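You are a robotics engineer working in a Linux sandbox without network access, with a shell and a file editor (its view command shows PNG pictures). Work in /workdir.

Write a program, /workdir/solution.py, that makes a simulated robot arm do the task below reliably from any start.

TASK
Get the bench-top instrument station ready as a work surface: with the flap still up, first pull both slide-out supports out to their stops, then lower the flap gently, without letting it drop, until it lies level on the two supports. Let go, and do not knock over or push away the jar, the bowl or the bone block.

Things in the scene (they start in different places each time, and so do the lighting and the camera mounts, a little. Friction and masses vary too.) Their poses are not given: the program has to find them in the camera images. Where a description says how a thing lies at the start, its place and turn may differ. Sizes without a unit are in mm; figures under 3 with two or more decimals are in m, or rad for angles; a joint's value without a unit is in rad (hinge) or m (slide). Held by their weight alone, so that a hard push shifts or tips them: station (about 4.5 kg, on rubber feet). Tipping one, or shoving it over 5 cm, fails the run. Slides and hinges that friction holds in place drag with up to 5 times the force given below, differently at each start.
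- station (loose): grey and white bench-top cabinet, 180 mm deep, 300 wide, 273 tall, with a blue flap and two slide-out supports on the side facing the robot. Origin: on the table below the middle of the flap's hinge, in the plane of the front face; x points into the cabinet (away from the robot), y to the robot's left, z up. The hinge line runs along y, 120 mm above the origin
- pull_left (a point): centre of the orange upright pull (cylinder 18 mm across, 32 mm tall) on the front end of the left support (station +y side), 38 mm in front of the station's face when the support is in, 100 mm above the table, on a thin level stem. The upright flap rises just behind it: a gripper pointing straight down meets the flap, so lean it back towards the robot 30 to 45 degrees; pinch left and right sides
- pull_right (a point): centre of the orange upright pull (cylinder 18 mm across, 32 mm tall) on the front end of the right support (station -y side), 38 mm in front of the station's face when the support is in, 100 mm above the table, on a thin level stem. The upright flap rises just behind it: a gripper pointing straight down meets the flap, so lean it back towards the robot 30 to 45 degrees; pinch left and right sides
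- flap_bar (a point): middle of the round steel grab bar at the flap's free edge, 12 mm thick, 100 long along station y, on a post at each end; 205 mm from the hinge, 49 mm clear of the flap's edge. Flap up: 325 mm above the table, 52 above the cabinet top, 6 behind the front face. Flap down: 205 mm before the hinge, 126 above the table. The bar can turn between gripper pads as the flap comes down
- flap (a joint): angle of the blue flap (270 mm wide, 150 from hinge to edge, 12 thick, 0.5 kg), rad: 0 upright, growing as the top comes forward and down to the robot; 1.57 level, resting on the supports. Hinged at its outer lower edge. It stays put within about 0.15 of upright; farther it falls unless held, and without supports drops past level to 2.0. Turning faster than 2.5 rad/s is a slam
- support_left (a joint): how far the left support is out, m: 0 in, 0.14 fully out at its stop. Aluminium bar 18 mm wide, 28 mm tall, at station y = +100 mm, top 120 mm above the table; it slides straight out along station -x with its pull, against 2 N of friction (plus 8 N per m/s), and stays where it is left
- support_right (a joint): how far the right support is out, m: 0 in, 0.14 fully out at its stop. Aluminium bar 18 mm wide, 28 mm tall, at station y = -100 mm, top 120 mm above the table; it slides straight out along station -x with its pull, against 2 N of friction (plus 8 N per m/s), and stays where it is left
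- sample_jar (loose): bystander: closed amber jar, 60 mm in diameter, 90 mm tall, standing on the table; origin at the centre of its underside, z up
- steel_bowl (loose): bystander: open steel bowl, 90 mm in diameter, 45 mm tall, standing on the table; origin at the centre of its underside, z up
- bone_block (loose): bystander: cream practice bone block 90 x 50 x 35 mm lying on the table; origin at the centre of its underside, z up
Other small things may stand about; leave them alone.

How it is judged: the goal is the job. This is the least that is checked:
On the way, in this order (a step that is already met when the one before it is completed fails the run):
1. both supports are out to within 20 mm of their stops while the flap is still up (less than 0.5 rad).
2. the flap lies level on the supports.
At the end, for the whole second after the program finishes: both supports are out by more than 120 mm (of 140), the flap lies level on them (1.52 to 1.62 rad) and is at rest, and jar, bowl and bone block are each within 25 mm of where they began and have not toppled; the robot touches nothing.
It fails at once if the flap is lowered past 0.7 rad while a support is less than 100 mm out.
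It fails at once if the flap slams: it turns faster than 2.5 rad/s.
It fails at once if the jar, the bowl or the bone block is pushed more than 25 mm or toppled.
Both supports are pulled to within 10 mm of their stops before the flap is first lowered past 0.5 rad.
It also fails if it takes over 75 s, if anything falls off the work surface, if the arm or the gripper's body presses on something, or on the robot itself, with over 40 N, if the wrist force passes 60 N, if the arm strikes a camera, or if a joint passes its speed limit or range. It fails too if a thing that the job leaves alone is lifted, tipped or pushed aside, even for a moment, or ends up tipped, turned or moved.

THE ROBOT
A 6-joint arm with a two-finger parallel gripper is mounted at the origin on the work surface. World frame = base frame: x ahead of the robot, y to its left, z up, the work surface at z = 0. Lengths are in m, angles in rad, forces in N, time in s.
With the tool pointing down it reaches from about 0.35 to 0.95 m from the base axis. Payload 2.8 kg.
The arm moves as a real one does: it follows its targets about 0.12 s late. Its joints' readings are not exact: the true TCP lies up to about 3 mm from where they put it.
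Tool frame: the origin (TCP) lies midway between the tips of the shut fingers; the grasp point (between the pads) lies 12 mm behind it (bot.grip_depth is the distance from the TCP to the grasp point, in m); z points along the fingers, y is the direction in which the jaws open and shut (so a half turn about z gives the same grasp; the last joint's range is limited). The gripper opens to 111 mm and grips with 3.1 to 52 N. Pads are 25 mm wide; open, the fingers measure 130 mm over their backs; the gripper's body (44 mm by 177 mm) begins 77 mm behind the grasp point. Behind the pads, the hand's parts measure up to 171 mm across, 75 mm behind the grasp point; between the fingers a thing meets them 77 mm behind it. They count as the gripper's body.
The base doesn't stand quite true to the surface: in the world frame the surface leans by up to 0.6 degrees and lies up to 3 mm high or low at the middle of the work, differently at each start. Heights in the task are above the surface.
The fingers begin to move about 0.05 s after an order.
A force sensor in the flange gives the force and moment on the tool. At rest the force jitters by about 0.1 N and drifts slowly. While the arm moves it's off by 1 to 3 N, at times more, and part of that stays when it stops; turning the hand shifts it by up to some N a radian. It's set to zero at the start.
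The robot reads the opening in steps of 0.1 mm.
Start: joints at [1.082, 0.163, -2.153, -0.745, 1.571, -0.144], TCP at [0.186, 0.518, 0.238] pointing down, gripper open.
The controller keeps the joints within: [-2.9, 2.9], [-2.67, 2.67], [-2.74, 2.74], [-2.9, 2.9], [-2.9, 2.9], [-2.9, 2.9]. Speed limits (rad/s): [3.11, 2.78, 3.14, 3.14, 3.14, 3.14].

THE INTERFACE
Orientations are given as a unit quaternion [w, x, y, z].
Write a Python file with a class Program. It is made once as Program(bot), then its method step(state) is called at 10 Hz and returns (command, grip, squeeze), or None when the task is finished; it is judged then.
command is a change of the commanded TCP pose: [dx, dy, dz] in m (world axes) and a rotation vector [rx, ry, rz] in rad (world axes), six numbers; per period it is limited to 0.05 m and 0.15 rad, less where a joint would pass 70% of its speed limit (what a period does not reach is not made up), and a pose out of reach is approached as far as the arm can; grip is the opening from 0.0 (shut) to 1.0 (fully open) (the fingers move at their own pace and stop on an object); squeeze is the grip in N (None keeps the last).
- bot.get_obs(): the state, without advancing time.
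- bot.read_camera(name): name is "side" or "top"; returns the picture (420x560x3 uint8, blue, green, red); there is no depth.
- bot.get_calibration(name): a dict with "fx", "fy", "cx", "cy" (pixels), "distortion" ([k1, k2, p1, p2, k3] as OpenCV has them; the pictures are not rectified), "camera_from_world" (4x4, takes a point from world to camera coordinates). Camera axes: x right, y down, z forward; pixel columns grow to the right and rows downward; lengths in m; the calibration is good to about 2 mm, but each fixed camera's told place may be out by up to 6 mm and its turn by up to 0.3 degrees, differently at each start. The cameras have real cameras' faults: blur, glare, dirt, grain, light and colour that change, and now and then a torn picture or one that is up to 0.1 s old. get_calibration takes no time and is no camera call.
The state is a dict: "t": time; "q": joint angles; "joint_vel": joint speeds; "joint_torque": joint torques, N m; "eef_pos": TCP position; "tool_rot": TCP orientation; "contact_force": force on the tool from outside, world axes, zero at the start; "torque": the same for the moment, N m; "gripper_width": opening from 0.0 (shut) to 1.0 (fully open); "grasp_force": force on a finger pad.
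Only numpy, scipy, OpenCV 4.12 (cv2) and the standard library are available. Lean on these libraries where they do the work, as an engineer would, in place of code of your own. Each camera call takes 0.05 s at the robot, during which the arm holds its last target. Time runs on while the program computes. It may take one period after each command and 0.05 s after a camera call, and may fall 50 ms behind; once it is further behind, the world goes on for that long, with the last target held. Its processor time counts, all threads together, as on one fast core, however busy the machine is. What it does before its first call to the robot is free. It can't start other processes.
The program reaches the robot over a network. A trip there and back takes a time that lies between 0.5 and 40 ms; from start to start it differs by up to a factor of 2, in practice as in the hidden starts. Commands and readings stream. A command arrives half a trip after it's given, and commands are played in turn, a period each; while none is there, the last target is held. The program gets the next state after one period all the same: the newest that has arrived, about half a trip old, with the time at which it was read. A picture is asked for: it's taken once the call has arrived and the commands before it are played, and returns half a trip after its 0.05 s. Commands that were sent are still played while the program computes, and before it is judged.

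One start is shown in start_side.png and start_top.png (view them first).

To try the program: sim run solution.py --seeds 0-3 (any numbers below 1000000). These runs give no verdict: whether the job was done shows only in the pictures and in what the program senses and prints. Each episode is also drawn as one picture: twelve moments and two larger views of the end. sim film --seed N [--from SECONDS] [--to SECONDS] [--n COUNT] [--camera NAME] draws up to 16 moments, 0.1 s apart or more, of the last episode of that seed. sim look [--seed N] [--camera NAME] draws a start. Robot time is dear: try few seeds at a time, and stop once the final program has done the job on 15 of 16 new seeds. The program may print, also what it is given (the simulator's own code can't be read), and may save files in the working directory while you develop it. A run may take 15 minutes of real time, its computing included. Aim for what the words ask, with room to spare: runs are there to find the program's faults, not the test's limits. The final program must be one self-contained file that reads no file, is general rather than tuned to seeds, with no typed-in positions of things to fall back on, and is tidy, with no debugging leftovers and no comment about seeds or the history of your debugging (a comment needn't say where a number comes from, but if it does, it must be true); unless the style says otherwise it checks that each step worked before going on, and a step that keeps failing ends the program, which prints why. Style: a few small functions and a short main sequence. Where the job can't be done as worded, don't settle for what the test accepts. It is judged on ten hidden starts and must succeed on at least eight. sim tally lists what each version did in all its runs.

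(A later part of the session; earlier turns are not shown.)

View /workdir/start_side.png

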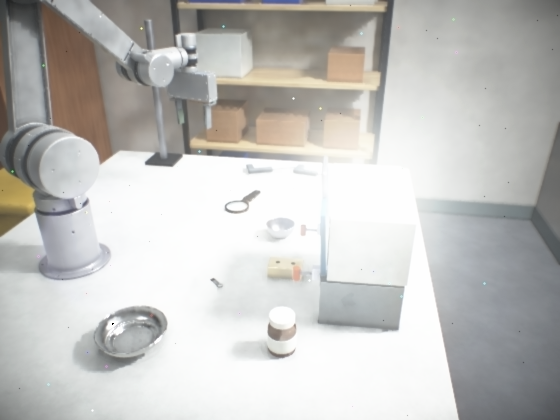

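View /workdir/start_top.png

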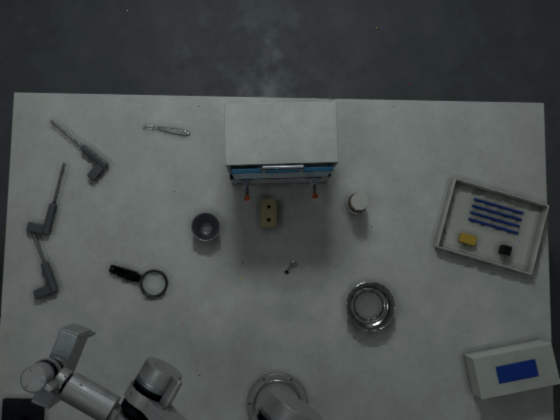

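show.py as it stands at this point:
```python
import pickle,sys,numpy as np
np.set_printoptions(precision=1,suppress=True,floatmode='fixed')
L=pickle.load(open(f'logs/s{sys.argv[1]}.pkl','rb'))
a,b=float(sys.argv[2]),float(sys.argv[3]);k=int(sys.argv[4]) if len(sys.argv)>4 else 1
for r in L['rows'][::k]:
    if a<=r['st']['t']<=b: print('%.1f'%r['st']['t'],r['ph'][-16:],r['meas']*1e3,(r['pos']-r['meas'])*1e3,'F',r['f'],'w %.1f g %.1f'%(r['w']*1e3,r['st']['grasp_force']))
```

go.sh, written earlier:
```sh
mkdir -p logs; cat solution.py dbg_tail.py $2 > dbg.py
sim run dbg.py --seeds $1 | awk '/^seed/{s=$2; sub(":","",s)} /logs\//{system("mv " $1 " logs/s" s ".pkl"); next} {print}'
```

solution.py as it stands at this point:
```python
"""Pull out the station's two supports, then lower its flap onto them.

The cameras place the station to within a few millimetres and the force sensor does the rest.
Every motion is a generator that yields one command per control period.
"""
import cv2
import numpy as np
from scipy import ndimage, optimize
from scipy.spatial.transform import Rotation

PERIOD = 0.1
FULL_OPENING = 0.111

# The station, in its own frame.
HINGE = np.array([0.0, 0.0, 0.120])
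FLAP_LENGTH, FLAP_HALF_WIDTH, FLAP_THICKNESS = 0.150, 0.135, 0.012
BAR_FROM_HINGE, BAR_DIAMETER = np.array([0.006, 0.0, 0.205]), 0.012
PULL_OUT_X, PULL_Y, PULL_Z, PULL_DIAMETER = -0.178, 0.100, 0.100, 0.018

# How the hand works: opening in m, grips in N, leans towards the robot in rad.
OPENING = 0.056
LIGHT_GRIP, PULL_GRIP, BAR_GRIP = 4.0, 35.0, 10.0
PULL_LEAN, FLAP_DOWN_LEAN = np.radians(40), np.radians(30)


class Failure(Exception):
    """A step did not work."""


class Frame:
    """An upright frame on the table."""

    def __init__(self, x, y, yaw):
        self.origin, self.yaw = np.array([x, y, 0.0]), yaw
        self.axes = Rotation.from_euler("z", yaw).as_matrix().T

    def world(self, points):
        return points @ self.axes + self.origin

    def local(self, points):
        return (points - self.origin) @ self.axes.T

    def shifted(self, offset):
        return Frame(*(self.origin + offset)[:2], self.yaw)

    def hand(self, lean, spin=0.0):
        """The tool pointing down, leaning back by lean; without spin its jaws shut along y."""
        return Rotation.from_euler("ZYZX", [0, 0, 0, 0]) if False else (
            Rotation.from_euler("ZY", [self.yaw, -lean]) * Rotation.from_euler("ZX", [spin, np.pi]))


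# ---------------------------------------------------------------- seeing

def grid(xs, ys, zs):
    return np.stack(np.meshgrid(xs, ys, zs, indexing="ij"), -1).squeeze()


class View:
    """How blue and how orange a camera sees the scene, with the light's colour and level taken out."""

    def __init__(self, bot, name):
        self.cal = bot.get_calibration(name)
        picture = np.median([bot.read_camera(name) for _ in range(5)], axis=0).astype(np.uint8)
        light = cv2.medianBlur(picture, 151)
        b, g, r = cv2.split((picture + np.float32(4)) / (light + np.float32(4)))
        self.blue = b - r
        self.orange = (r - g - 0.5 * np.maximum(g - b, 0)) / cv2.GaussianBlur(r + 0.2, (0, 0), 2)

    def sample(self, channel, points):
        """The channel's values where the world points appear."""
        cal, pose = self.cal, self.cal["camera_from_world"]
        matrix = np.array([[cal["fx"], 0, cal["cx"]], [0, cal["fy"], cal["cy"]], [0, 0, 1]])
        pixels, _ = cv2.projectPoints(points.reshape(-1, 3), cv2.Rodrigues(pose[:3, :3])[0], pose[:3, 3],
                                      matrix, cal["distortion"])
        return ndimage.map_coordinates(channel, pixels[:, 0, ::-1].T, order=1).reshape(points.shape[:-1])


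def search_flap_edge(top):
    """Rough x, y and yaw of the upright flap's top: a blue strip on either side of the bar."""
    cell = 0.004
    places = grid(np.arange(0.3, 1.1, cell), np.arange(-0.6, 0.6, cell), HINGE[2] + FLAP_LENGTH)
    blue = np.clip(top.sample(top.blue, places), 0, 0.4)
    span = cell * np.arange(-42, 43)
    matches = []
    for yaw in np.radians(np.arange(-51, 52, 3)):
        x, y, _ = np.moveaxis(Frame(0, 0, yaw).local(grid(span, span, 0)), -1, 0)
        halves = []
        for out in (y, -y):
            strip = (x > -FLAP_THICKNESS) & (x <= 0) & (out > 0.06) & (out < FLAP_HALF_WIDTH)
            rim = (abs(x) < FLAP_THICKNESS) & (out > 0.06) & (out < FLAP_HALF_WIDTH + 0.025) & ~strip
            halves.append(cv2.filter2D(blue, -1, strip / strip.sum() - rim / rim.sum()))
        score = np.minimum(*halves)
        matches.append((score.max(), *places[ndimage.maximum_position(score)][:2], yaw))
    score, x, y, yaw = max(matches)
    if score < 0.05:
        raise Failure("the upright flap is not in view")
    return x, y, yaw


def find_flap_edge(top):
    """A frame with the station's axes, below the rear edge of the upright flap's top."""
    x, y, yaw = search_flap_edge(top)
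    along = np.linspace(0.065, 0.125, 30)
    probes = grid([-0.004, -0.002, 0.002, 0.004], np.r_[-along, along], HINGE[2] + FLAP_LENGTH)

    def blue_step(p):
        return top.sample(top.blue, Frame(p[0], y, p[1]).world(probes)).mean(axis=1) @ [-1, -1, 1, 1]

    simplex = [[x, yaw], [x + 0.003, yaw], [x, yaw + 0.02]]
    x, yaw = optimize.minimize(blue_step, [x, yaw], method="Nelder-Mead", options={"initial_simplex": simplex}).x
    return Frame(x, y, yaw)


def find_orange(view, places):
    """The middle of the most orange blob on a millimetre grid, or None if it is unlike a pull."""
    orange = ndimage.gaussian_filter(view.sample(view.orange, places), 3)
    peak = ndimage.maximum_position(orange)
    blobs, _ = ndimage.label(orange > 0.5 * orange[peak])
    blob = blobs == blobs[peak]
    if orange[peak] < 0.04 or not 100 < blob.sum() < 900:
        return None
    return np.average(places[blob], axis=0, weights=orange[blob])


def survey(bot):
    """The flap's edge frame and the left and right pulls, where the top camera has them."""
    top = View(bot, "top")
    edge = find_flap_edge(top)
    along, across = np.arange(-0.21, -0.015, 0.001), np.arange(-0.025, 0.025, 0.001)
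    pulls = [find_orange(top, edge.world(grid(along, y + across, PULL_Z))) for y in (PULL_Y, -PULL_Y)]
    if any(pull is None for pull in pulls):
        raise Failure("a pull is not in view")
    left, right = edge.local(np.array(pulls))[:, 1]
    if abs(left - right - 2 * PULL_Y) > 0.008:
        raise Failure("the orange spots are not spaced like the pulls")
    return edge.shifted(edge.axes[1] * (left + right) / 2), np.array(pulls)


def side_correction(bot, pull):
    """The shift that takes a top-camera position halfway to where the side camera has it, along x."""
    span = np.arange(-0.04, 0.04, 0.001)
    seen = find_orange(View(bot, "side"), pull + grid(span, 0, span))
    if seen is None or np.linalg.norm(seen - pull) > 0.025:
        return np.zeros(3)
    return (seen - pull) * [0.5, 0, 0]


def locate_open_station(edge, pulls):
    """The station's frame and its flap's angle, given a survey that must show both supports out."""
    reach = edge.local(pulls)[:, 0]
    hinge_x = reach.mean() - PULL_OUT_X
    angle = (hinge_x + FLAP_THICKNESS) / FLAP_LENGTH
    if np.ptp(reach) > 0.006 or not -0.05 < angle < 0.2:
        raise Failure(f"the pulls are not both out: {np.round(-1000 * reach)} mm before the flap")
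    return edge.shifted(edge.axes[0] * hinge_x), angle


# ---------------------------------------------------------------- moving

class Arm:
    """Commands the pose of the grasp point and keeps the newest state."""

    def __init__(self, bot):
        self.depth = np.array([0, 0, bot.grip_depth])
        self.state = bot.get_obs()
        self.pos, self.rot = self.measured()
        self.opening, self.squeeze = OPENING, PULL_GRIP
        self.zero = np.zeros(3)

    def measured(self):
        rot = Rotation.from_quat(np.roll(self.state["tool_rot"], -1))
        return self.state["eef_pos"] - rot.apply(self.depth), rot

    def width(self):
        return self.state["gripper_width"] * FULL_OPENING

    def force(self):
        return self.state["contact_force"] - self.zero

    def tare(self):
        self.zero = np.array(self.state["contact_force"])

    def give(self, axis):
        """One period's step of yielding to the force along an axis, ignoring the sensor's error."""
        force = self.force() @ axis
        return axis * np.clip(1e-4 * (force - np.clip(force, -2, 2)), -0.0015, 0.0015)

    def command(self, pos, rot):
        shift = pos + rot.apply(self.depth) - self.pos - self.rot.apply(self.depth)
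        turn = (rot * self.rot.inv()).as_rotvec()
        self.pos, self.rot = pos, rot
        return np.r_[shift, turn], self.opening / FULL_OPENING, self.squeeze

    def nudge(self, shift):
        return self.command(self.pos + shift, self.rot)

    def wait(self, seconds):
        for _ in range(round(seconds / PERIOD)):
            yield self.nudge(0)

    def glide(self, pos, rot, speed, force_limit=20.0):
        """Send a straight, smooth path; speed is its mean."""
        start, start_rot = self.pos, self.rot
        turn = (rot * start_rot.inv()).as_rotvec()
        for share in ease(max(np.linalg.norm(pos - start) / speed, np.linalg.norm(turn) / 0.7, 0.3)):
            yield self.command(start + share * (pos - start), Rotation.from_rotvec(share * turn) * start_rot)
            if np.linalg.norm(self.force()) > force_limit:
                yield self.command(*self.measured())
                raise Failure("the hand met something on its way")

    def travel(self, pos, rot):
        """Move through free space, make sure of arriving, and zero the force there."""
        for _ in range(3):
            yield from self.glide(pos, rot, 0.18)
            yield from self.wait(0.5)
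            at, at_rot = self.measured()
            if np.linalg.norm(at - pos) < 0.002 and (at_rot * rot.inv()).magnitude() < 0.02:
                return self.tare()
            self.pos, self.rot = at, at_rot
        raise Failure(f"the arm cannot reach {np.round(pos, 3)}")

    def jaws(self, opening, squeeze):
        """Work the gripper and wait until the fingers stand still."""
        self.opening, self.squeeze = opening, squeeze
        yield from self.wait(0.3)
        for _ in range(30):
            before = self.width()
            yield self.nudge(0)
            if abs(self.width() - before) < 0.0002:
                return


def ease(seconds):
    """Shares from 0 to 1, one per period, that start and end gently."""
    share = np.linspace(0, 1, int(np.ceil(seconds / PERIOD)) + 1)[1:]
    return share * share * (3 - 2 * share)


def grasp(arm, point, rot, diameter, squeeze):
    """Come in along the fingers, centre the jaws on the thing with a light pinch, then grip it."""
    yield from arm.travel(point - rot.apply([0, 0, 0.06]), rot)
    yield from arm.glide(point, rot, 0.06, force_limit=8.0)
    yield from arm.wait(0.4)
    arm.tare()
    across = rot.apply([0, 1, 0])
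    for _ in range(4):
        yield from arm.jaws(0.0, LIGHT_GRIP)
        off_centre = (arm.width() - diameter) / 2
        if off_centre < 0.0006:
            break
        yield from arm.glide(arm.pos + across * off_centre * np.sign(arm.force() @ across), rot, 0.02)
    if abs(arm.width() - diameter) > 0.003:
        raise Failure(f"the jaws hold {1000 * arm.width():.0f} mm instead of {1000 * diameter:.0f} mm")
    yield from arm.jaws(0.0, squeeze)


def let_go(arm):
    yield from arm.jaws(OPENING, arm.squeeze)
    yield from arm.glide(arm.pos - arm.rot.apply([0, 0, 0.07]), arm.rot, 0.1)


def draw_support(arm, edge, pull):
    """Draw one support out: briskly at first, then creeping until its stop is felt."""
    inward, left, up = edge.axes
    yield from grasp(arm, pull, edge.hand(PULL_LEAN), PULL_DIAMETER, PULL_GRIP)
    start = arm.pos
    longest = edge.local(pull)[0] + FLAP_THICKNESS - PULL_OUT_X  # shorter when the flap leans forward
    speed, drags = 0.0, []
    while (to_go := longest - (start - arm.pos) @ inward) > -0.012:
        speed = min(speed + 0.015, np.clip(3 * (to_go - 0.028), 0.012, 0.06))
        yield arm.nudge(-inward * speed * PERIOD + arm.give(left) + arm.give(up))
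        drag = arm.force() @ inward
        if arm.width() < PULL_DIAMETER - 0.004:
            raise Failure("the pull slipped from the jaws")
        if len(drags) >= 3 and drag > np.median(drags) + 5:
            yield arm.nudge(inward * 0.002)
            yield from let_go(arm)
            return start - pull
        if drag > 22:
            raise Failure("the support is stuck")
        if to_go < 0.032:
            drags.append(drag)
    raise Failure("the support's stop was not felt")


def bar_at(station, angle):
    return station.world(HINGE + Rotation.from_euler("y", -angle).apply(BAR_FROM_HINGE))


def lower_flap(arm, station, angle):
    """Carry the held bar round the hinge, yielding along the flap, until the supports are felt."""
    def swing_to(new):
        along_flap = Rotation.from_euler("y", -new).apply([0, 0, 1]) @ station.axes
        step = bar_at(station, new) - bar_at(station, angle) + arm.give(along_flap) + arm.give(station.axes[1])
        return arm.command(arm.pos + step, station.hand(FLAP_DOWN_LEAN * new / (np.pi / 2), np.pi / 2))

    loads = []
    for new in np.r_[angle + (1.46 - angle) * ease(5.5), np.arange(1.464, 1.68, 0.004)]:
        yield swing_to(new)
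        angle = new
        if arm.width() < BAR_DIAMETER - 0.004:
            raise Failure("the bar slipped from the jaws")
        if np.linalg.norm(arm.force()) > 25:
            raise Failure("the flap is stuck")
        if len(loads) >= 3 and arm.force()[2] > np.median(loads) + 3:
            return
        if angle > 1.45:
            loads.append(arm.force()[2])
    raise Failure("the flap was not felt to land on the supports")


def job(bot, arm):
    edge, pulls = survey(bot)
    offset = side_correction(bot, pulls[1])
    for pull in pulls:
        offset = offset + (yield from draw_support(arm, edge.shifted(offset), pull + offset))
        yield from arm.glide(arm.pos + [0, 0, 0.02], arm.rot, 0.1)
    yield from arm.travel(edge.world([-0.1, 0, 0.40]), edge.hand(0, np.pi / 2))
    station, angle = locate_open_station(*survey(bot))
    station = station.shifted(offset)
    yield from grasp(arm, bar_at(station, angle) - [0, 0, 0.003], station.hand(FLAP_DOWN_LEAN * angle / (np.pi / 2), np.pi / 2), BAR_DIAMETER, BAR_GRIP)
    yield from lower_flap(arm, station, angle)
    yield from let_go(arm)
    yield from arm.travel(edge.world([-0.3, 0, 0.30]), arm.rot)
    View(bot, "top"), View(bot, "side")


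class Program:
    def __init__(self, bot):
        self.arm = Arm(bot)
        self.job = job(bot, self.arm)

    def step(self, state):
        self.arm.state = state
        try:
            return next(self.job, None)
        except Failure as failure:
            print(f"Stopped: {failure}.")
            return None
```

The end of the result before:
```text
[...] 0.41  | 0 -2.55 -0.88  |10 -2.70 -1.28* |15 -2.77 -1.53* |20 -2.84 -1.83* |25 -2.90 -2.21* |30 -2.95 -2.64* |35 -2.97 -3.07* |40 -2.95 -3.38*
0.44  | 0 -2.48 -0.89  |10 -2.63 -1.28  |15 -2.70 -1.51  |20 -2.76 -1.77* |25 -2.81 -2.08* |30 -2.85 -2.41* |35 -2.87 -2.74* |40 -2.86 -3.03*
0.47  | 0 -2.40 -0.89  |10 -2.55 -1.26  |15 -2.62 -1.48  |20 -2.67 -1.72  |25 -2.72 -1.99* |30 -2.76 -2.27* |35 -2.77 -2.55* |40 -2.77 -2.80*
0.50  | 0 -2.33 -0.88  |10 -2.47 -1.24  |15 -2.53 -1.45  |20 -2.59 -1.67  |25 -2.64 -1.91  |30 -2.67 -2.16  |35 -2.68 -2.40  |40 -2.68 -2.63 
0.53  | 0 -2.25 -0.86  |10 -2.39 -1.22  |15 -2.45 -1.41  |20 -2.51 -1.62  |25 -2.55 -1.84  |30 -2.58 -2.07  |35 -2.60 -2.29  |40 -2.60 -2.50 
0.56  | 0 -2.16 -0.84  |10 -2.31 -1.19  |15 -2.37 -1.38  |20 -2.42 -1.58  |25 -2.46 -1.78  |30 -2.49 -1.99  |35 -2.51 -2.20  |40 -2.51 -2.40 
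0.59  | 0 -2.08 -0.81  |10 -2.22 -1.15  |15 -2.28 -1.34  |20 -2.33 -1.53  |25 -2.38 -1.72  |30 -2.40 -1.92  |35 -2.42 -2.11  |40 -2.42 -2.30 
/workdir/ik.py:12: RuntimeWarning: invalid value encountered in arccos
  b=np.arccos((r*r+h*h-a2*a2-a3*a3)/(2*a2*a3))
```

```bash
cd /workdir; python3 - <<'E'
s=open('solution.py').read()
s=s.replace('''        return Rotation.from_euler("ZYZX", [0, 0, 0, 0]) if False else (
            Rotation.from_euler("ZY", [self.yaw, -lean]) * Rotation.from_euler("ZX", [spin, np.pi]))
''','''        return Rotation.from_euler("ZY", [self.yaw, -lean]) * Rotation.from_euler("ZX", [spin, np.pi])
''')
s=s.replace("4.0, 35.0, 10.0","4.0, 30.0, 10.0").replace("PULL_LEAN, FLAP_DOWN_LEAN = np.radians(40), np.radians(30)","PULL_LEAN, BAR_LEAN = np.radians(30), np.radians(-10)")
s=s.replace("1e-4 * (force","3e-5 * (force")
a=s.index("def locate_open_station"); b=s.index("# ---------------------------------------------------------------- moving")
s=s[:a]+'''def look_out(edge, pulls):
    """For each pull, whether it is seen as far out as a stop can be, and level with the other."""
    x = edge.local(pulls)[:, 0]
    return (x < PULL_OUT_X + 0.014) & (x < x.min() + 0.005)


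def locate_station(edge, pulls):
    """The station's frame and its flap's angle, from a survey with both supports at their stops."""
    hinge_x = edge.local(pulls)[:, 0].mean() - PULL_OUT_X
    return edge.shifted(edge.axes[0] * hinge_x), (hinge_x + FLAP_THICKNESS) / FLAP_LENGTH


def check_flap_down(bot, station):
    """The flap must be seen lying before the cabinet, with both pulls still out."""
    top = View(bot, "top")
    span = np.arange(-0.02, 0.02, 0.001)
    for y in (PULL_Y, -PULL_Y):
        pull = find_orange(top, station.world(grid(PULL_OUT_X + span, y + span, PULL_Z)))
        if pull is None or station.local(pull)[0] > PULL_OUT_X + 0.01:
            raise Failure("a support is no longer seen at its stop")
    face = station.world(grid(np.linspace(-0.14, -0.02, 10), np.linspace(-0.12, 0.12, 10), HINGE[2]))
    if np.median(top.sample(top.blue, face)) < 0.05:
        raise Failure("the flap is not seen lying on the supports")


'''+s[b:]
a=s.index("def grasp("); b=s.index("class Program")
s=s[:a]+'''def reach(arm, point, rot):
    """Bring the open jaws round a point, coming in along the fingers."""
    yield from arm.travel(point - rot.apply([0, 0, 0.055]), rot)
    yield from arm.glide(point, rot, 0.06, force_limit=8.0)
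    yield from arm.wait(0.3)


def pinch(arm, diameter, squeeze):
    """Centre the jaws on a round thing with a light pinch, then grip it."""
    arm.tare()
    across = arm.rot.apply([0, 1, 0])
    for _ in range(4):
        yield from arm.jaws(0.0, LIGHT_GRIP)
        off_centre = (arm.width() - diameter) / 2
        if off_centre < 0.0004:
            break
        yield from arm.glide(arm.pos + across * off_centre * np.sign(arm.force() @ across), arm.rot, 0.02)
    if abs(arm.width() - diameter) > 0.003:
        raise Failure(f"the jaws hold {1000 * arm.width():.0f} mm instead of {1000 * diameter:.0f} mm")
    arm.squeeze = squeeze
    for _ in range(3):
        yield arm.nudge(arm.give(across))


def let_go(arm):
    yield from arm.jaws(OPENING, arm.squeeze)
    arm.tare()
    yield from arm.glide(arm.pos - arm.rot.apply([0, 0, 0.07]), arm.rot, 0.1)


def stand_aside(arm, edge):
    """Take the arm out of the top camera's view of the station, higher than the flap's bar."""
    aside = Frame(0, 0, np.arctan2(edge.origin[1], edge.origin[0]) - 0.75)
    yield from arm.travel(aside.world([0.48, 0, 0.39]), edge.hand(0, -np.pi / 2))


def slide(arm, edge, end_x):
    """Draw the held pull out to end_x in the edge frame, yielding sideways."""
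    inward, left, up = edge.axes
    distance = edge.local(arm.pos)[0] - end_x
    if distance <= 0:
        return
    for step in distance * np.diff(ease(0.3 + distance / 0.06), prepend=0, append=[1, 1]):
        yield arm.nudge(-inward * step + arm.give(left) + arm.give(up))
        check_hold(arm, PULL_DIAMETER, "support")


def check_hold(arm, diameter, name):
    if arm.width() < diameter - 0.004:
        raise Failure(f"the {name} slipped from the jaws")
    if np.linalg.norm(arm.force()) > 30:
        raise Failure(f"the {name} is stuck")


def feel_stop(arm, edge):
    """Creep outwards with the held pull until the force rises clearly above the slide's drag."""
    inward, left, up = edge.axes
    drags = []
    while edge.local(arm.pos)[0] > PULL_OUT_X - 0.028:
        drags.append(arm.force() @ inward)
        yield arm.nudge(-inward * 0.0008 + arm.give(left) + arm.give(up))
        if arm.force() @ inward > np.median(drags) + 5:
            yield arm.nudge(inward * 0.003)
            return
        check_hold(arm, PULL_DIAMETER, "support")
    raise Failure("the support's stop was not felt")


def draw_support(arm, edge, pull):
    """Draw one support to its stop and return how far to the side its pull was from where expected.

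    The hand must lean to get at the pull below the flap, but leaning the arm cannot fold enough
    to finish the stroke, so it takes a new, upright grip part way.
    """
    inward, left, _ = edge.axes
    point = pull + 0.002 * inward
    if edge.local(pull)[0] > REGRIP_X + 0.01:
        yield from reach(arm, point, edge.hand(PULL_LEAN))
        yield from pinch(arm, PULL_DIAMETER, PULL_GRIP)
        yield from slide(arm, edge, REGRIP_X)
        yield from arm.jaws(PULL_DIAMETER + 0.014, PULL_GRIP)
        yield from arm.travel(arm.pos, edge.hand(0))
    else:
        yield from reach(arm, point, edge.hand(0))
    yield from pinch(arm, PULL_DIAMETER, PULL_GRIP)
    yield from slide(arm, edge, PULL_OUT_X + 0.016)
    yield from feel_stop(arm, edge)
    return left * ((arm.measured()[0] - pull) @ left)


def open_supports(bot, arm):
    """Draw both supports until their stops are felt and seen; return the last survey and its offset."""
    edge, pulls = survey(bot)
    offset = side_correction(bot, pulls[1])
    done = np.zeros(2, bool)
    for _ in range(TRIES):
        yield from arm.glide(edge.world([-0.16, PULL_Y, 0.22]), edge.hand(0), TRAVEL_SPEED)
        for side in np.flatnonzero(~done):
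            try:
                offset = offset + (yield from draw_support(arm, edge.shifted(offset), pulls[side] + offset))
                done[side] = True
            except Failure as failure:
                print(f"{('Left', 'Right')[side]} support: {failure}.")
            yield from let_go(arm)
        yield from stand_aside(arm, edge)
        edge, pulls = survey(bot)
        done &= look_out(edge, pulls)
        if done.all():
            return edge, pulls, offset
    raise Failure("the supports could not both be drawn to their stops")


def bar_at(station, angle):
    return station.world(HINGE + Rotation.from_euler("y", -angle).apply(BAR_FROM_HINGE))


def take_bar(arm, station, angle):
    """Grip the upright flap's bar from above, a little deep, so that it has room to roll in the pads."""
    rot = station.hand(BAR_LEAN, -np.pi / 2)
    for _ in range(TRIES):
        try:
            yield from reach(arm, bar_at(station, angle) + rot.apply([0, 0, 0.005]), rot)
            return (yield from pinch(arm, BAR_DIAMETER, BAR_GRIP))
        except Failure as failure:
            print(f"Flap's bar: {failure}.")
            yield from let_go(arm)
    raise Failure("the flap's bar could not be gripped")


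def lower_flap(arm, station, angle):
    """Carry the held bar round the hinge, yielding along the flap, until the supports are felt."""
    loads = []
    for new in np.r_[angle + (1.47 - angle) * ease(6.0), np.arange(1.474, 1.68, 0.004)]:
        along_flap = Rotation.from_euler("y", -new).apply([0, 0, 1]) @ station.axes
        step = bar_at(station, new) - bar_at(station, angle)
        yield arm.nudge(step + arm.give(along_flap) + arm.give(station.axes[1]))
        angle = new
        check_hold(arm, BAR_DIAMETER, "flap")
        if len(loads) >= 3 and arm.force()[2] > np.median(loads) + 4:
            return
        if angle > 1.46:
            loads.append(arm.force()[2])
    raise Failure("the flap was not felt to land on the supports")


def job(bot, arm):
    edge, pulls, offset = yield from open_supports(bot, arm)
    seen, angle = locate_station(edge, pulls)
    station = seen.shifted(offset)
    yield from take_bar(arm, station, angle)
    yield from lower_flap(arm, station, angle)
    yield from let_go(arm)
    yield from stand_aside(arm, station)
    check_flap_down(bot, seen)
    print("Done: the flap lies on both supports.")


'''+s[b:]
s=s.replace("rot, 0.18)","rot, TRAVEL_SPEED)").replace("np.radians(-10)\n","np.radians(-10)\nREGRIP_X = -0.105  # a pull this far before the flap's edge leaves room for an upright hand\nTRAVEL_SPEED = 0.22\nTRIES = 3\n")
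open('solution.py','w').write(s)
E
bash go.sh 2; python3 show.py 2 6 16.5;  python3 show.py 2 32 50 2
```

```text
seed 2: ran (67.15 s, 0.58 s of it while the program computed)
  peaks (forces smoothed over 0.04 s; joint_speed as a share of its limit): {'wrist_N': 22.92, 'joint_speed': 0.7}
  printed:
    survey [607.3 -94.5] -21.26 [ -47.1  100.7  -40.7 -100.7]
    survey [587.3 -87.6] -21.95 [-177.   100.3 -176.4 -100.3]
    Done: the flap lies on both supports.
seed 2 drawn, picture: /workdir/pics/film_18_2.png
1 run
6.0 port/reach/glide [574.1  26.5 146.9] [ 5.2 -3.1 -9.5] F [-0.3  0.5 -0.3] w 56.0 g 0.0
6.1 port/reach/glide [576.2  26.5 146.7] [  6.6  -4.4 -15.8] F [-0.2 -0.1 -0.2] w 56.0 g 0.0
6.2 port/reach/glide [578.4  26.4 141.7] [  8.2  -5.8 -17.9] F [ 0.6 -0.3 -0.2] w 56.0 g 0.0
6.3 port/reach/glide [581.1  26.3 134.2] [  9.3  -7.2 -17.5] F [ 0.6 -0.0 -0.9] w 56.0 g 0.0
6.4 port/reach/glide [584.4  25.3 126.4] [  9.5  -7.5 -16.1] F [-0.1  0.1 -0.5] w 56.0 g 0.0
6.5 port/reach/glide [588.1  22.8 119.0] [  8.6  -6.2 -14.0] F [ 1.3 -0.4 -0.1] w 56.0 g 0.0
6.6 port/reach/glide [591.8  20.4 112.2] [  6.9  -4.5 -10.9] F [-0.7 -0.2 -0.3] w 56.0 g 0.0
6.7 port/reach/glide [594.9  18.5 106.3] [ 4.4 -2.9 -6.3] F [ 1.0  0.1 -1.2] w 56.0 g 0.0
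6.8 pport/reach/wait [597.3  17.3 101.9] [ 2.1 -1.7 -1.9] F [ 0.3 -0.1 -0.1] w 56.0 g 0.0
6.9 pport/reach/wait [598.6  16.7  99.4] [ 0.8 -1.1  0.6] F [-0.0  0.2 -0.5] w 56.0 g 0.0
7.0 pport/reach/wait [599.1  16.5  99.1] [ 0.3 -0.9  0.9] F [-0.3  0.2 -0.2] w 56.0 g 0.0
7.1 /pinch/jaws/wait [599.1  16.6  99.2] [ 0.2 -1.0  0.8] F [0.0 0.0 0.0] w 56.0 g 0.0
7.2 /pinch/jaws/wait [599.1  16.6  99.2] [ 0.2 -1.0  0.8] F [ 0.1 -0.1  0.1] w 55.9 g 0.0
7.3 /pinch/jaws/wait [599.1  16.6  99.2] [ 0.2 -1.0  0.8] F [ 0.1  0.2 -0.1] w 47.5 g 0.0
7.4 pport/pinch/jaws [599.2  16.6  99.2] [ 0.2 -1.0  0.8] F [0.0 0.1 0.1] w 35.6 g 0.0
7.5 pport/pinch/jaws [599.1  16.6  99.2] [ 0.2 -1.0  0.8] F [0.1 0.0 0.2] w 23.3 g 0.0
7.6 pport/pinch/jaws [599.1  16.0  99.1] [ 0.3 -0.4  0.9] F [-8.4 -5.6  1.2] w 21.3 g 4.0
7.7 port/pinch/glide [599.1  15.9  99.1] [ 0.1 -0.7  0.9] F [-9.1 -5.0  1.4] w 21.2 g 4.0
7.8 port/pinch/glide [599.1  15.9  99.1] [-0.1 -1.4  0.9] F [-9.1 -5.0  1.4] w 21.2 g 4.0
7.9 port/pinch/glide [599.1  15.9  99.1] [-0.3 -1.8  0.9] F [-9.3 -5.1  1.5] w 21.2 g 4.0
8.0 /pinch/jaws/wait [599.1  15.3  99.1] [-0.3 -1.2  0.9] F [-9.4 -4.5  1.6] w 20.0 g 4.0
8.1 /pinch/jaws/wait [599.1  14.5  99.2] [-0.3 -0.4  0.8] F [-9.5 -4.4 -1.4] w 18.6 g 4.0
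8.2 /pinch/jaws/wait [599.1  14.2  99.2] [-0.3 -0.0  0.8] F [-9.6 -4.3 -1.6] w 18.0 g 4.0
8.3 pport/pinch/jaws [599.1  14.2  99.2] [-0.3 -0.0  0.8] F [-9.6 -4.3 -2.0] w 17.9 g 4.0
8.4 aw_support/pinch [599.1  14.1  99.2] [-0.4 -0.2  0.8] F [-9.6 -4.2 -1.7] w 17.9 g 4.0
8.5 aw_support/pinch [599.1  14.1  99.2] [-0.5 -0.3  0.8] F [-9.0 -5.9 -2.3] w 17.3 g 30.0
8.6 aw_support/pinch [599.1  14.1  99.2] [-0.5 -0.5  0.8] F [-9.0 -6.1 -2.4] w 17.3 g 30.0
8.7 aw_support/slide [599.1  14.1  99.2] [-1.6 -0.3  0.7] F [-8.9 -6.1 -2.7] w 17.3 g 30.0
8.8 aw_support/slide [599.2  14.1  99.3] [-4.2  0.6  0.7] F [-8.7 -3.4 -2.8] w 17.3 g 30.0
8.9 aw_support/slide [599.2  14.0  99.4] [-8.3  2.1  0.3] F [-7.8 -2.6 -9.4] w 17.3 g 30.0
9.0 aw_support/slide [598.7  14.1  99.7] [-12.9   4.0  -0.5] F [  6.7  -4.4 -21.4] w 17.3 g 30.1
9.1 aw_support/slide [595.5  14.4  99.6] [-15.5   6.0  -1.0] F [  7.1  -4.5 -19.7] w 17.3 g 30.0
9.2 aw_support/slide [591.4  14.6  99.5] [-17.6   8.2  -1.3] F [  8.5  -1.7 -17.6] w 17.3 g 30.0
9.3 aw_support/slide [586.4  15.4  99.4] [-19.1   9.9  -1.6] F [  8.7  -2.8 -14.2] w 17.3 g 29.9
9.4 aw_support/slide [580.7  17.5  99.4] [-19.7  10.2  -1.8] F [  8.4  -3.7 -11.1] w 17.3 g 30.0
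9.5 aw_support/slide [574.5  19.7  99.3] [-19.4  10.3  -2.0] F [ 6.9 -6.2 -9.6] w 17.3 g 30.0
9.6 aw_support/slide [568.3  22.0  99.3] [-18.2   9.9  -2.1] F [ 7.2 -6.8 -7.5] w 17.3 g 29.9
9.7 aw_support/slide [562.4  24.1  99.2] [-16.3   9.3  -2.2] F [ 6.6 -8.0 -7.0] w 17.3 g 29.9
9.8 aw_support/slide [557.0  26.0  99.2] [-13.6   8.3  -2.3] F [ 6.3 -8.1 -5.6] w 17.3 g 29.9
9.9 aw_support/slide [552.5  27.7  99.1] [-10.1   6.9  -2.3] F [ 5.4 -9.6 -4.6] w 17.3 g 29.9
10.0 aw_support/slide [549.2  28.8  99.1] [-6.9  5.6 -2.3] F [ 5.2 -8.7 -2.1] w 17.3 g 29.9
10.1 aw_support/slide [547.4  29.5  99.1] [-5.1  4.8 -2.3] F [ 5.9 -9.4 -2.7] w 17.3 g 29.9
10.2 upport/jaws/wait [546.8  29.7  99.1] [-4.5  4.6 -2.3] F [ 5.9 -8.3 -2.9] w 17.3 g 29.9
10.3 upport/jaws/wait [546.7  29.7  99.1] [-4.4  4.6 -2.3] F [ 5.4 -6.9 -3.5] w 17.4 g 15.3
10.4 upport/jaws/wait [546.1  30.4  99.0] [-3.8  3.9 -2.3] F [ 1.2 -0.8 -0.7] w 25.8 g 0.0
10.5 raw_support/jaws [544.8  32.1  98.4] [-2.5  2.1 -1.6] F [ 0.5 -0.5 -0.6] w 31.3 g 0.0
10.6 raw_support/jaws [543.7  33.7  97.4] [-1.4  0.6 -0.6] F [ 1.0 -0.2 -1.3] w 31.8 g 0.0
10.7 ort/travel/glide [543.0  34.7  96.7] [-0.7 -0.4  0.0] F [ 1.3  0.3 -0.6] w 32.0 g 0.0
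10.8 ort/travel/glide [542.7  35.1  96.5] [-0.4 -0.9  0.3] F [ 1.1 -0.5 -0.4] w 32.0 g 0.0
10.9 ort/travel/glide [541.0  35.6  93.0] [ 1.3 -1.3  3.7] F [ 0.5 -0.7 -0.4] w 32.0 g 0.0
11.0 ort/travel/glide [538.8  38.8  86.9] [ 3.5 -4.6  9.8] F [ 0.2 -0.2 -0.8] w 32.0 g 0.0
11.1 ort/travel/glide [538.6  40.3  86.2] [ 3.8 -6.0 10.5] F [ 0.7 -0.2 -1.0] w 32.0 g 0.3
11.2 ort/travel/glide [536.5  40.5  87.3] [ 5.8 -6.2  9.5] F [ 0.0 -0.1 -0.4] w 32.0 g 0.0
11.3 ort/travel/glide [537.6  40.3  90.3] [ 4.7 -6.1  6.5] F [ 0.3 -0.8 -1.1] w 32.0 g 0.0
11.4 ort/travel/glide [538.8  40.1  93.0] [ 3.5 -5.8  3.7] F [ 0.9  0.1 -0.4] w 32.0 g 0.0
11.5 port/travel/wait [539.3  39.9  94.5] [ 3.0 -5.6  2.2] F [ 1.3 -0.1 -1.1] w 32.0 g 0.0
11.6 port/travel/wait [539.4  39.7  95.0] [ 2.9 -5.4  1.7] F [ 1.2  0.4 -0.8] w 32.0 g 0.0
11.7 port/travel/wait [538.7  39.7  93.7] [ 3.6 -5.4  3.0] F [ 1.5  0.2 -0.4] w 32.0 g 0.0
11.8 port/travel/wait [538.9  38.7  93.0] [ 3.4 -4.5  3.7] F [ 1.7 -0.2  0.4] w 32.0 g 0.0
11.9 port/travel/wait [539.8  37.4  93.3] [ 2.5 -3.1  3.5] F [1.2 0.1 0.4] w 32.0 g 0.0
12.0 ort/travel/glide [540.5  36.4  93.6] [ 0.5 -0.5  0.8] F [ 1.8 -0.4 -0.1] w 32.0 g 0.0
12.1 ort/travel/glide [541.2  35.7  94.6] [ 0.7 -0.9  1.3] F [ 1.1  0.3 -1.2] w 32.0 g 0.0
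12.2 ort/travel/glide [541.9  35.2  95.9] [ 0.4 -0.9  0.9] F [ 1.6 -0.2 -0.3] w 32.0 g 0.0
12.3 port/travel/wait [542.8  34.3  97.4] [-0.5 -0.0 -0.6] F [ 1.5 -0.2 -0.5] w 32.0 g 0.0
12.4 port/travel/wait [543.8  33.4  99.0] [-1.5  0.8 -2.2] F [ 0.7 -0.5 -0.4] w 32.0 g 0.0
12.5 port/travel/wait [544.1  33.1  99.6] [-1.8  1.2 -2.9] F [ 1.0 -0.4 -0.7] w 32.0 g 0.0
12.6 port/travel/wait [544.1  33.1  99.6] [-1.8  1.2 -2.8] F [ 1.0 -0.5 -0.7] w 32.0 g 0.0
12.7 port/travel/wait [544.1  33.1  99.6] [-1.8  1.2 -2.8] F [ 0.8 -0.4 -0.8] w 32.0 g 0.0
12.8 ort/travel/glide [544.1  33.1  99.6] [-0.5  0.3 -0.7] F [ 0.9 -0.2 -0.5] w 32.0 g 0.0
12.9 ort/travel/glide [544.1  33.1  99.6] [-1.3  0.9 -2.1] F [ 0.7 -0.6 -0.7] w 32.0 g 0.0
13.0 ort/travel/glide [544.1  33.1  99.6] [-1.8  1.2 -2.8] F [ 1.1 -0.4 -0.8] w 32.0 g 0.0
13.1 port/travel/wait [544.1  33.1  99.6] [-1.8  1.2 -2.8] F [ 0.8 -0.3 -0.6] w 32.0 g 0.0
13.2 port/travel/wait [544.1  33.1  99.6] [-1.8  1.2 -2.8] F [ 0.8 -0.3 -0.7] w 32.0 g 0.0
13.3 port/travel/wait [544.1  33.1  99.6] [-1.8  1.2 -2.8] F [ 0.7 -0.5 -0.5] w 32.0 g 0.0
13.4 port/travel/wait [543.9  33.1  99.0] [-1.6  1.2 -2.3] F [ 0.4 -0.8 -0.6] w 32.0 g 0.0
13.5 port/travel/wait [543.5  33.1  97.9] [-1.2  1.1 -1.1] F [ 0.3  0.1 -0.2] w 32.0 g 0.0
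13.6 /pinch/jaws/wait [543.2  33.2  97.2] [-0.9  1.1 -0.4] F [0.0 0.0 0.0] w 32.0 g 0.0
13.7 /pinch/jaws/wait [543.1  33.2  97.0] [-0.8  1.1 -0.2] F [-0.0  0.3 -0.2] w 31.8 g 0.0
13.8 /pinch/jaws/wait [543.1  33.1  96.9] [-0.8  1.1 -0.2] F [ 0.0  0.2 -0.2] w 23.5 g 0.0
13.9 pport/pinch/jaws [543.0  32.8  96.9] [-0.7  1.5 -0.1] F [-4.9 -6.4  1.3] w 20.7 g 4.0
14.0 port/pinch/glide [543.0  32.8  96.9] [-0.8  1.2 -0.1] F [-5.1 -6.5  1.1] w 20.7 g 4.0
14.1 port/pinch/glide [543.0  32.8  96.9] [-1.1  0.5 -0.1] F [-5.1 -6.4  1.4] w 20.7 g 4.0
14.2 port/pinch/glide [543.0  32.8  96.9] [-1.2  0.2 -0.1] F [-5.2 -6.4  1.6] w 20.7 g 4.0
14.3 /pinch/jaws/wait [543.0  32.8  96.9] [-1.2  0.2 -0.1] F [-5.2 -6.1  1.6] w 20.7 g 4.0
14.4 /pinch/jaws/wait [543.0  32.8  96.9] [-1.2  0.2 -0.1] F [-5.2 -6.3  1.2] w 20.7 g 4.0
14.5 /pinch/jaws/wait [543.0  32.8  96.9] [-1.2  0.2 -0.1] F [-5.2 -6.2  1.3] w 20.7 g 4.0
14.6 pport/pinch/jaws [543.0  32.8  96.9] [-1.2  0.2 -0.1] F [-5.1 -6.4  1.5] w 20.7 g 4.0
14.7 port/pinch/glide [543.0  32.8  96.9] [-1.3 -0.1 -0.1] F [-5.2 -6.3  1.5] w 20.7 g 4.0
14.8 port/pinch/glide [543.0  32.8  96.9] [-1.6 -0.7 -0.1] F [-5.2 -6.3  1.4] w 20.7 g 4.0
14.9 port/pinch/glide [542.9  32.7  96.8] [-1.6 -1.0 -0.0] F [-0.3 -7.9  1.9] w 20.6 g 4.0
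15.0 /pinch/jaws/wait [542.9  32.7  96.8] [-1.6 -1.0 -0.0] F [-0.9 -7.9  2.5] w 20.6 g 4.0
15.1 /pinch/jaws/wait [542.8  32.7  96.8] [-1.5 -1.0 -0.0] F [ 0.1 -8.0  3.1] w 20.6 g 4.0
15.2 /pinch/jaws/wait [542.7  32.5  96.7] [-1.4 -0.8  0.0] F [ 1.7 -9.2  4.1] w 20.0 g 4.0
15.3 pport/pinch/jaws [542.7  32.5  96.7] [-1.4 -0.8  0.0] F [ 1.5 -8.9  4.1] w 20.0 g 4.0
15.4 port/pinch/glide [542.7  32.5  96.7] [-1.5 -1.0  0.0] F [ 1.6 -9.1  4.2] w 20.0 g 4.0
15.5 port/pinch/glide [542.7  32.5  96.7] [-1.6 -1.5  0.1] F [ 1.5 -9.1  4.2] w 20.0 g 4.0
15.6 port/pinch/glide [542.7  32.5  96.8] [-1.8 -1.7 -0.0] F [-0.0 -8.3  2.8] w 20.2 g 4.0
15.7 /pinch/jaws/wait [542.6  32.5  96.8] [-1.7 -1.8  0.0] F [ 2.6 -9.7  2.5] w 20.0 g 4.0
15.8 /pinch/jaws/wait [542.6  32.5  96.8] [-1.6 -1.7 -0.0] F [ 3.4 -9.8  1.4] w 19.9 g 4.0
15.9 /pinch/jaws/wait [542.5  32.5  96.8] [-1.6 -1.7 -0.0] F [ 3.2 -9.6  1.7] w 19.9 g 4.0
16.0 pport/pinch/jaws [542.5  32.5  96.8] [-1.6 -1.7 -0.0] F [ 3.2 -9.7  1.7] w 19.9 g 4.0
16.1 port/pinch/glide [542.5  32.5  96.8] [-1.7 -2.0 -0.0] F [ 3.3 -9.7  1.6] w 19.9 g 4.0
16.2 port/pinch/glide [542.5  32.5  96.8] [-1.8 -2.4 -0.0] F [ 3.3 -9.7  1.8] w 19.9 g 4.0
16.3 port/pinch/glide [542.5  32.5  96.8] [-1.9 -2.6 -0.0] F [ 3.2 -9.5  2.4] w 19.9 g 4.0
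16.4 aw_support/pinch [542.3  32.5  96.7] [-1.8 -2.8  0.1] F [ 3.3 -9.6  3.6] w 19.7 g 4.0
32.1 port/travel/wait [ 470.9 -153.7   99.4] [-1.8 -0.1 -2.2] F [ 0.5  0.6 -0.5] w 32.0 g 0.0
32.3 ort/travel/glide [ 470.9 -153.7   99.4] [-1.3 -0.1 -1.6] F [ 0.6  0.7 -0.4] w 32.0 g 0.0
32.5 port/travel/wait [ 470.9 -153.7   99.4] [-1.8 -0.1 -2.2] F [ 0.5  0.6 -0.5] w 32.0 g 0.0
32.7 port/travel/wait [ 470.5 -153.4   98.2] [-1.3 -0.3 -1.0] F [ 0.6  0.7 -0.0] w 32.0 g 0.0
32.9 port/travel/wait [ 470.0 -153.2   97.0] [-0.9 -0.6  0.2] F [0.8 0.7 0.1] w 32.0 g 0.0
33.1 /pinch/jaws/wait [ 470.0 -153.2   96.8] [-0.8 -0.6  0.4] F [-0.1 -0.2 -0.0] w 31.8 g 0.0
33.3 pport/pinch/jaws [ 470.3 -152.3   96.7] [-1.2 -1.5  0.5] F [1.6 8.1 0.8] w 20.2 g 4.0
33.5 port/pinch/glide [ 470.3 -152.3   96.7] [-0.9 -0.7  0.5] F [1.4 7.8 1.0] w 20.2 g 4.0
33.7 /pinch/jaws/wait [ 470.3 -152.3   96.7] [-0.8 -0.4  0.5] F [1.4 7.8 0.9] w 20.2 g 4.0
33.9 /pinch/jaws/wait [ 470.3 -152.3   96.7] [-0.8 -0.4  0.5] F [1.5 7.6 0.9] w 20.2 g 4.0
34.1 port/pinch/glide [ 470.3 -152.3   96.7] [-0.7 -0.2  0.5] F [1.5 7.6 0.9] w 20.2 g 4.0
34.3 port/pinch/glide [ 470.3 -152.3   96.7] [-0.4  0.6  0.5] F [1.5 7.7 0.9] w 20.2 g 4.0
34.5 /pinch/jaws/wait [ 470.3 -152.3   96.7] [-0.4  0.6  0.5] F [1.0 7.7 1.1] w 20.2 g 4.0
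34.7 pport/pinch/jaws [ 470.3 -152.3   96.7] [-0.4  0.6  0.5] F [1.0 7.9 1.0] w 20.2 g 4.0
34.9 port/pinch/glide [ 470.3 -152.3   96.7] [-0.1  1.3  0.5] F [0.8 7.9 0.9] w 20.2 g 4.0
35.1 /pinch/jaws/wait [ 470.3 -152.3   96.7] [0.0 1.6 0.5] F [0.4 7.9 1.0] w 20.2 g 4.0
35.3 /pinch/jaws/wait [ 470.3 -152.3   96.7] [0.0 1.6 0.5] F [0.8 8.1 1.1] w 20.2 g 4.0
35.5 port/pinch/glide [ 470.3 -152.3   96.7] [0.1 1.8 0.5] F [0.2 8.3 1.3] w 20.2 g 4.0
35.7 port/pinch/glide [ 470.3 -152.3   96.7] [0.4 2.6 0.5] F [0.4 8.0 1.1] w 20.2 g 4.0
35.9 aw_support/pinch [ 470.6 -152.1   96.8] [0.2 2.6 0.4] F [ 7.0  0.1 -3.3] w 17.3 g 30.0
36.1 aw_support/slide [ 470.5 -152.1   96.8] [-0.6  2.9  0.4] F [ 7.0 -0.5 -3.5] w 17.3 g 30.0
36.3 aw_support/slide [ 470.6 -152.1   96.8] [-6.9  5.4  0.3] F [ 7.5 -0.6 -3.7] w 17.3 g 30.0
36.5 aw_support/slide [ 466.9 -150.6   96.4] [-13.7   7.9   0.8] F [ 8.6 -5.4 10.0] w 17.3 g 30.0
36.7 aw_support/slide [ 458.4 -147.2   95.7] [-17.3   8.9   2.5] F [  6.3 -11.1  17.1] w 17.3 g 30.1
36.9 aw_support/slide [ 446.2 -141.8   96.3] [-16.9   7.4   2.7] F [  4.4 -16.0  12.0] w 17.4 g 30.1
37.1 aw_support/slide [ 433.7 -136.5   96.3] [-13.0   5.2   3.1] F [ 8.2 -7.7  7.5] w 17.3 g 30.1
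37.3 aw_support/slide [ 423.7 -132.6   96.4] [-6.4  2.5  3.2] F [ 7.5 -6.5  5.4] w 17.3 g 30.1
37.5 aw_support/slide [ 418.5 -130.6   96.4] [-1.3  0.4  3.4] F [ 6.9 -6.4  4.3] w 17.3 g 30.1
37.7 upport/feel_stop [ 417.8 -130.3   96.4] [-2.1  0.7  3.4] F [ 7.6 -6.3  3.3] w 17.3 g 30.1
37.9 upport/feel_stop [ 416.6 -129.8   96.4] [-2.4  0.7  3.5] F [ 7.6 -6.1  3.1] w 17.3 g 30.1
38.1 upport/feel_stop [ 415.0 -129.2   96.4] [-2.4  0.7  3.5] F [ 8.1 -5.9  1.3] w 17.3 g 30.1
38.3 upport/feel_stop [ 413.5 -128.6   96.4] [-2.3  0.6  3.5] F [ 7.9 -5.5  1.6] w 17.3 g 30.1
38.5 upport/feel_stop [ 412.0 -128.0   96.4] [-2.3  0.6  3.5] F [ 7.7 -5.3  1.2] w 17.3 g 30.1
38.7 upport/feel_stop [ 410.5 -127.5   96.4] [-2.3  0.6  3.5] F [ 7.7 -4.6  1.7] w 17.3 g 30.1
38.9 upport/feel_stop [ 409.0 -126.9   96.4] [-2.3  0.6  3.5] F [ 8.2 -4.7  1.4] w 17.3 g 30.1
39.1 upport/feel_stop [ 407.5 -126.3   96.4] [-2.3  0.6  3.5] F [ 8.3 -4.6  0.9] w 17.3 g 30.1
39.3 upport/feel_stop [ 406.0 -125.7   96.4] [-2.3  0.6  3.5] F [ 7.6 -5.8  0.5] w 17.3 g 30.1
39.5 upport/feel_stop [ 404.5 -125.1   96.4] [-2.3  0.6  3.5] F [ 8.3 -5.3  0.2] w 17.3 g 30.1
39.7 upport/feel_stop [ 403.0 -124.5   96.4] [-2.3  0.5  3.5] F [ 7.9 -5.7  1.0] w 17.3 g 30.1
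39.9 upport/feel_stop [ 401.5 -124.0   96.4] [-2.3  0.5  3.5] F [ 7.4 -4.5  0.3] w 17.3 g 30.1
40.1 upport/feel_stop [ 400.0 -123.4   96.4] [-2.3  0.5  3.5] F [ 8.0 -5.2  0.5] w 17.3 g 30.1
40.3 upport/feel_stop [ 398.5 -122.8   96.4] [-2.3  0.5  3.5] F [ 8.3 -5.1  0.4] w 17.3 g 30.1
40.5 upport/feel_stop [ 397.0 -122.2   96.4] [-2.3  0.5  3.6] F [ 7.9 -4.7 -0.1] w 17.3 g 30.1
40.7 upport/feel_stop [ 395.5 -121.6   96.4] [-2.2  0.5  3.6] F [ 7.9 -4.6  0.3] w 17.3 g 30.1
40.9 upport/feel_stop [ 394.0 -121.0   96.4] [-2.2  0.5  3.6] F [ 8.3 -3.9 -0.2] w 17.3 g 30.1
41.1 upport/feel_stop [ 392.5 -120.4   96.4] [-2.2  0.5  3.5] F [ 8.1 -4.7  0.4] w 17.3 g 30.1
41.3 upport/feel_stop [ 391.0 -119.8   96.4] [-2.2  0.5  3.6] F [ 8.3 -4.5 -0.1] w 17.3 g 30.1
41.5 upport/feel_stop [ 389.5 -119.3   96.4] [-2.2  0.5  3.5] F [ 8.7 -5.2 -0.7] w 17.3 g 30.1
41.7 upport/feel_stop [ 388.6 -118.4   96.6] [-2.8  0.2  3.1] F [13.7 -3.5 -6.0] w 17.3 g 30.0
41.9 let_go/jaws/wait [ 387.2 -117.6   96.6] [ 1.4 -1.7  3.1] F [13.0 -2.0 -7.6] w 17.3 g 30.0
42.1 let_go/jaws/wait [ 386.9 -117.6   96.5] [ 1.7 -1.7  3.2] F [-0.4 -0.1 -0.7] w 25.9 g 0.0
42.3 orts/let_go/jaws [ 387.0 -117.7   97.2] [ 1.6 -1.6  2.5] F [-0.2 -0.3  0.2] w 50.0 g 0.0
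42.5 orts/let_go/jaws [ 387.2 -118.5   98.4] [ 1.4 -0.8  1.3] F [ 0.8 -0.3  0.2] w 55.9 g 0.0
42.7 rts/let_go/glide [ 387.4 -118.7   98.5] [ 1.2 -0.6 15.1] F [-0.4  0.2 -0.3] w 56.0 g 0.0
42.9 rts/let_go/glide [ 386.5 -118.2  104.4] [ 2.1 -1.1 37.7] F [-0.9 -0.3 -2.0] w 56.0 g 0.0
43.1 rts/let_go/glide [ 387.6 -118.8  131.9] [ 1.0 -0.5 33.9] F [-0.7 -0.4 -0.4] w 56.0 g 0.0
43.3 ide/travel/glide [ 389.0 -119.5  161.5] [-0.9 -1.2  9.4] F [-0.6  0.9 -0.4] w 56.0 g 0.0
43.5 ide/travel/glide [ 388.7 -120.1  171.7] [ -4.4 -11.2   8.3] F [-0.6  0.3  0.2] w 56.0 g 0.0
43.7 ide/travel/glide [ 384.1 -127.2  173.6] [ -6.7 -23.3  22.8] F [-0.4  1.2 -0.8] w 56.0 g 0.0
43.9 ide/travel/glide [ 378.7 -144.7  189.5] [-10.4 -31.7  29.0] F [-0.1 -0.0 -1.6] w 56.0 g 0.0
44.1 ide/travel/glide [ 370.3 -169.0  210.6] [-12.9 -37.9  33.9] F [-0.5  0.5 -1.5] w 56.0 g 0.0
44.3 ide/travel/glide [ 360.0 -198.5  236.1] [-14.3 -41.4  36.6] F [-1.1  2.6 -1.1] w 56.0 g 0.0
44.5 ide/travel/glide [ 348.5 -231.0  264.1] [-14.8 -42.4  37.2] F [-2.3  1.2 -0.6] w 56.0 g 0.0
44.7 ide/travel/glide [ 336.5 -264.5  292.8] [-14.1 -40.8  35.8] F [-2.2  2.7 -0.8] w 56.0 g 0.0
44.9 ide/travel/glide [ 324.7 -297.1  320.4] [-12.5 -36.7  32.4] F [-2.4  1.1 -1.2] w 56.0 g 0.0
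45.1 ide/travel/glide [ 314.0 -326.4  347.4] [ -9.9 -30.2  25.0] F [-1.6  2.4 -0.4] w 56.0 g 0.0
45.3 ide/travel/glide [ 304.9 -350.5  370.6] [ -6.3 -21.3  14.7] F [-2.9  3.1 -0.7] w 56.0 g 0.0
45.5 ide/travel/glide [ 298.6 -367.8  384.9] [-1.9 -9.5  5.1] F [-1.5  2.2 -1.1] w 56.0 g 0.0
45.7 side/travel/wait [ 296.1 -376.2  390.2] [ 0.6 -1.1 -0.2] F [-1.2  2.6 -1.4] w 56.0 g 0.0
45.9 side/travel/wait [ 296.0 -377.1  389.4] [ 0.7 -0.2  0.6] F [-1.6  3.7 -0.8] w 56.0 g 0.0
46.1 ach/travel/glide [ 296.1 -377.3  389.4] [2.9 2.3 0.4] F [0.0 0.0 0.0] w 56.0 g 0.0
47.0 ach/travel/glide [ 296.2 -377.3  389.2] [19.6 19.5 -0.3] F [-0.2 -0.9 -0.2] w 56.0 g 0.0
47.2 ach/travel/glide [ 309.0 -364.4  387.5] [36.7 36.9 -0.2] F [-0.7 -0.8 -0.2] w 56.0 g 0.0
47.4 ach/travel/glide [ 336.5 -336.8  387.6] [48.1 48.8 -2.5] F [-0.6 -1.4  0.4] w 56.0 g 0.0
47.6 ach/travel/glide [ 373.3 -299.6  386.2] [55.2 56.2 -3.6] F [-0.8 -1.0 -0.6] w 56.0 g 0.0
47.8 ach/travel/glide [ 416.3 -256.2  384.0] [57.2 58.4 -3.9] F [-0.4 -1.2  1.6] w 56.0 g 0.0
48.0 ach/travel/glide [ 460.8 -211.3  381.5] [54.6 56.0 -3.7] F [ 0.4 -1.7  0.4] w 56.0 g 0.0
48.2 ach/travel/glide [ 503.7 -167.7  378.8] [46.5 47.9 -3.0] F [-0.2 -0.3 -0.2] w 56.0 g 0.0
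48.4 ach/travel/glide [ 540.9 -130.0  376.2] [33.2 34.4 -1.7] F [ 0.8 -0.5  0.7] w 56.0 g 0.0
48.6 ach/travel/glide [ 568.0 -102.2  373.9] [14.9 15.7  0.0] F [ 0.3  0.1 -0.7] w 56.0 g 0.0
48.8 each/travel/wait [581.2 -88.3 372.6] [1.7 1.7 1.3] F [ 0.1 -0.5  0.0] w 56.0 g 0.0
49.0 each/travel/wait [582.5 -86.8 373.1] [0.5 0.3 0.8] F [-0.1 -0.3  0.7] w 56.0 g 0.0
49.2 _bar/reach/glide [582.5 -86.8 373.2] [ 0.2  0.3 -0.7] F [0.0 0.0 0.0] w 56.0 g 0.0
49.4 _bar/reach/glide [582.5 -86.8 373.2] [ -1.5   1.0 -10.9] F [ 0.1  0.0 -0.3] w 56.0 g 0.0
49.6 _bar/reach/glide [581.8 -86.6 367.7] [ -3.3   1.8 -20.8] F [0.7 0.2 0.7] w 56.0 g 0.0
49.8 _bar/reach/glide [578.9 -84.8 351.2] [ -2.9   1.0 -19.7] F [0.8 0.3 0.4] w 56.0 g 0.0
```

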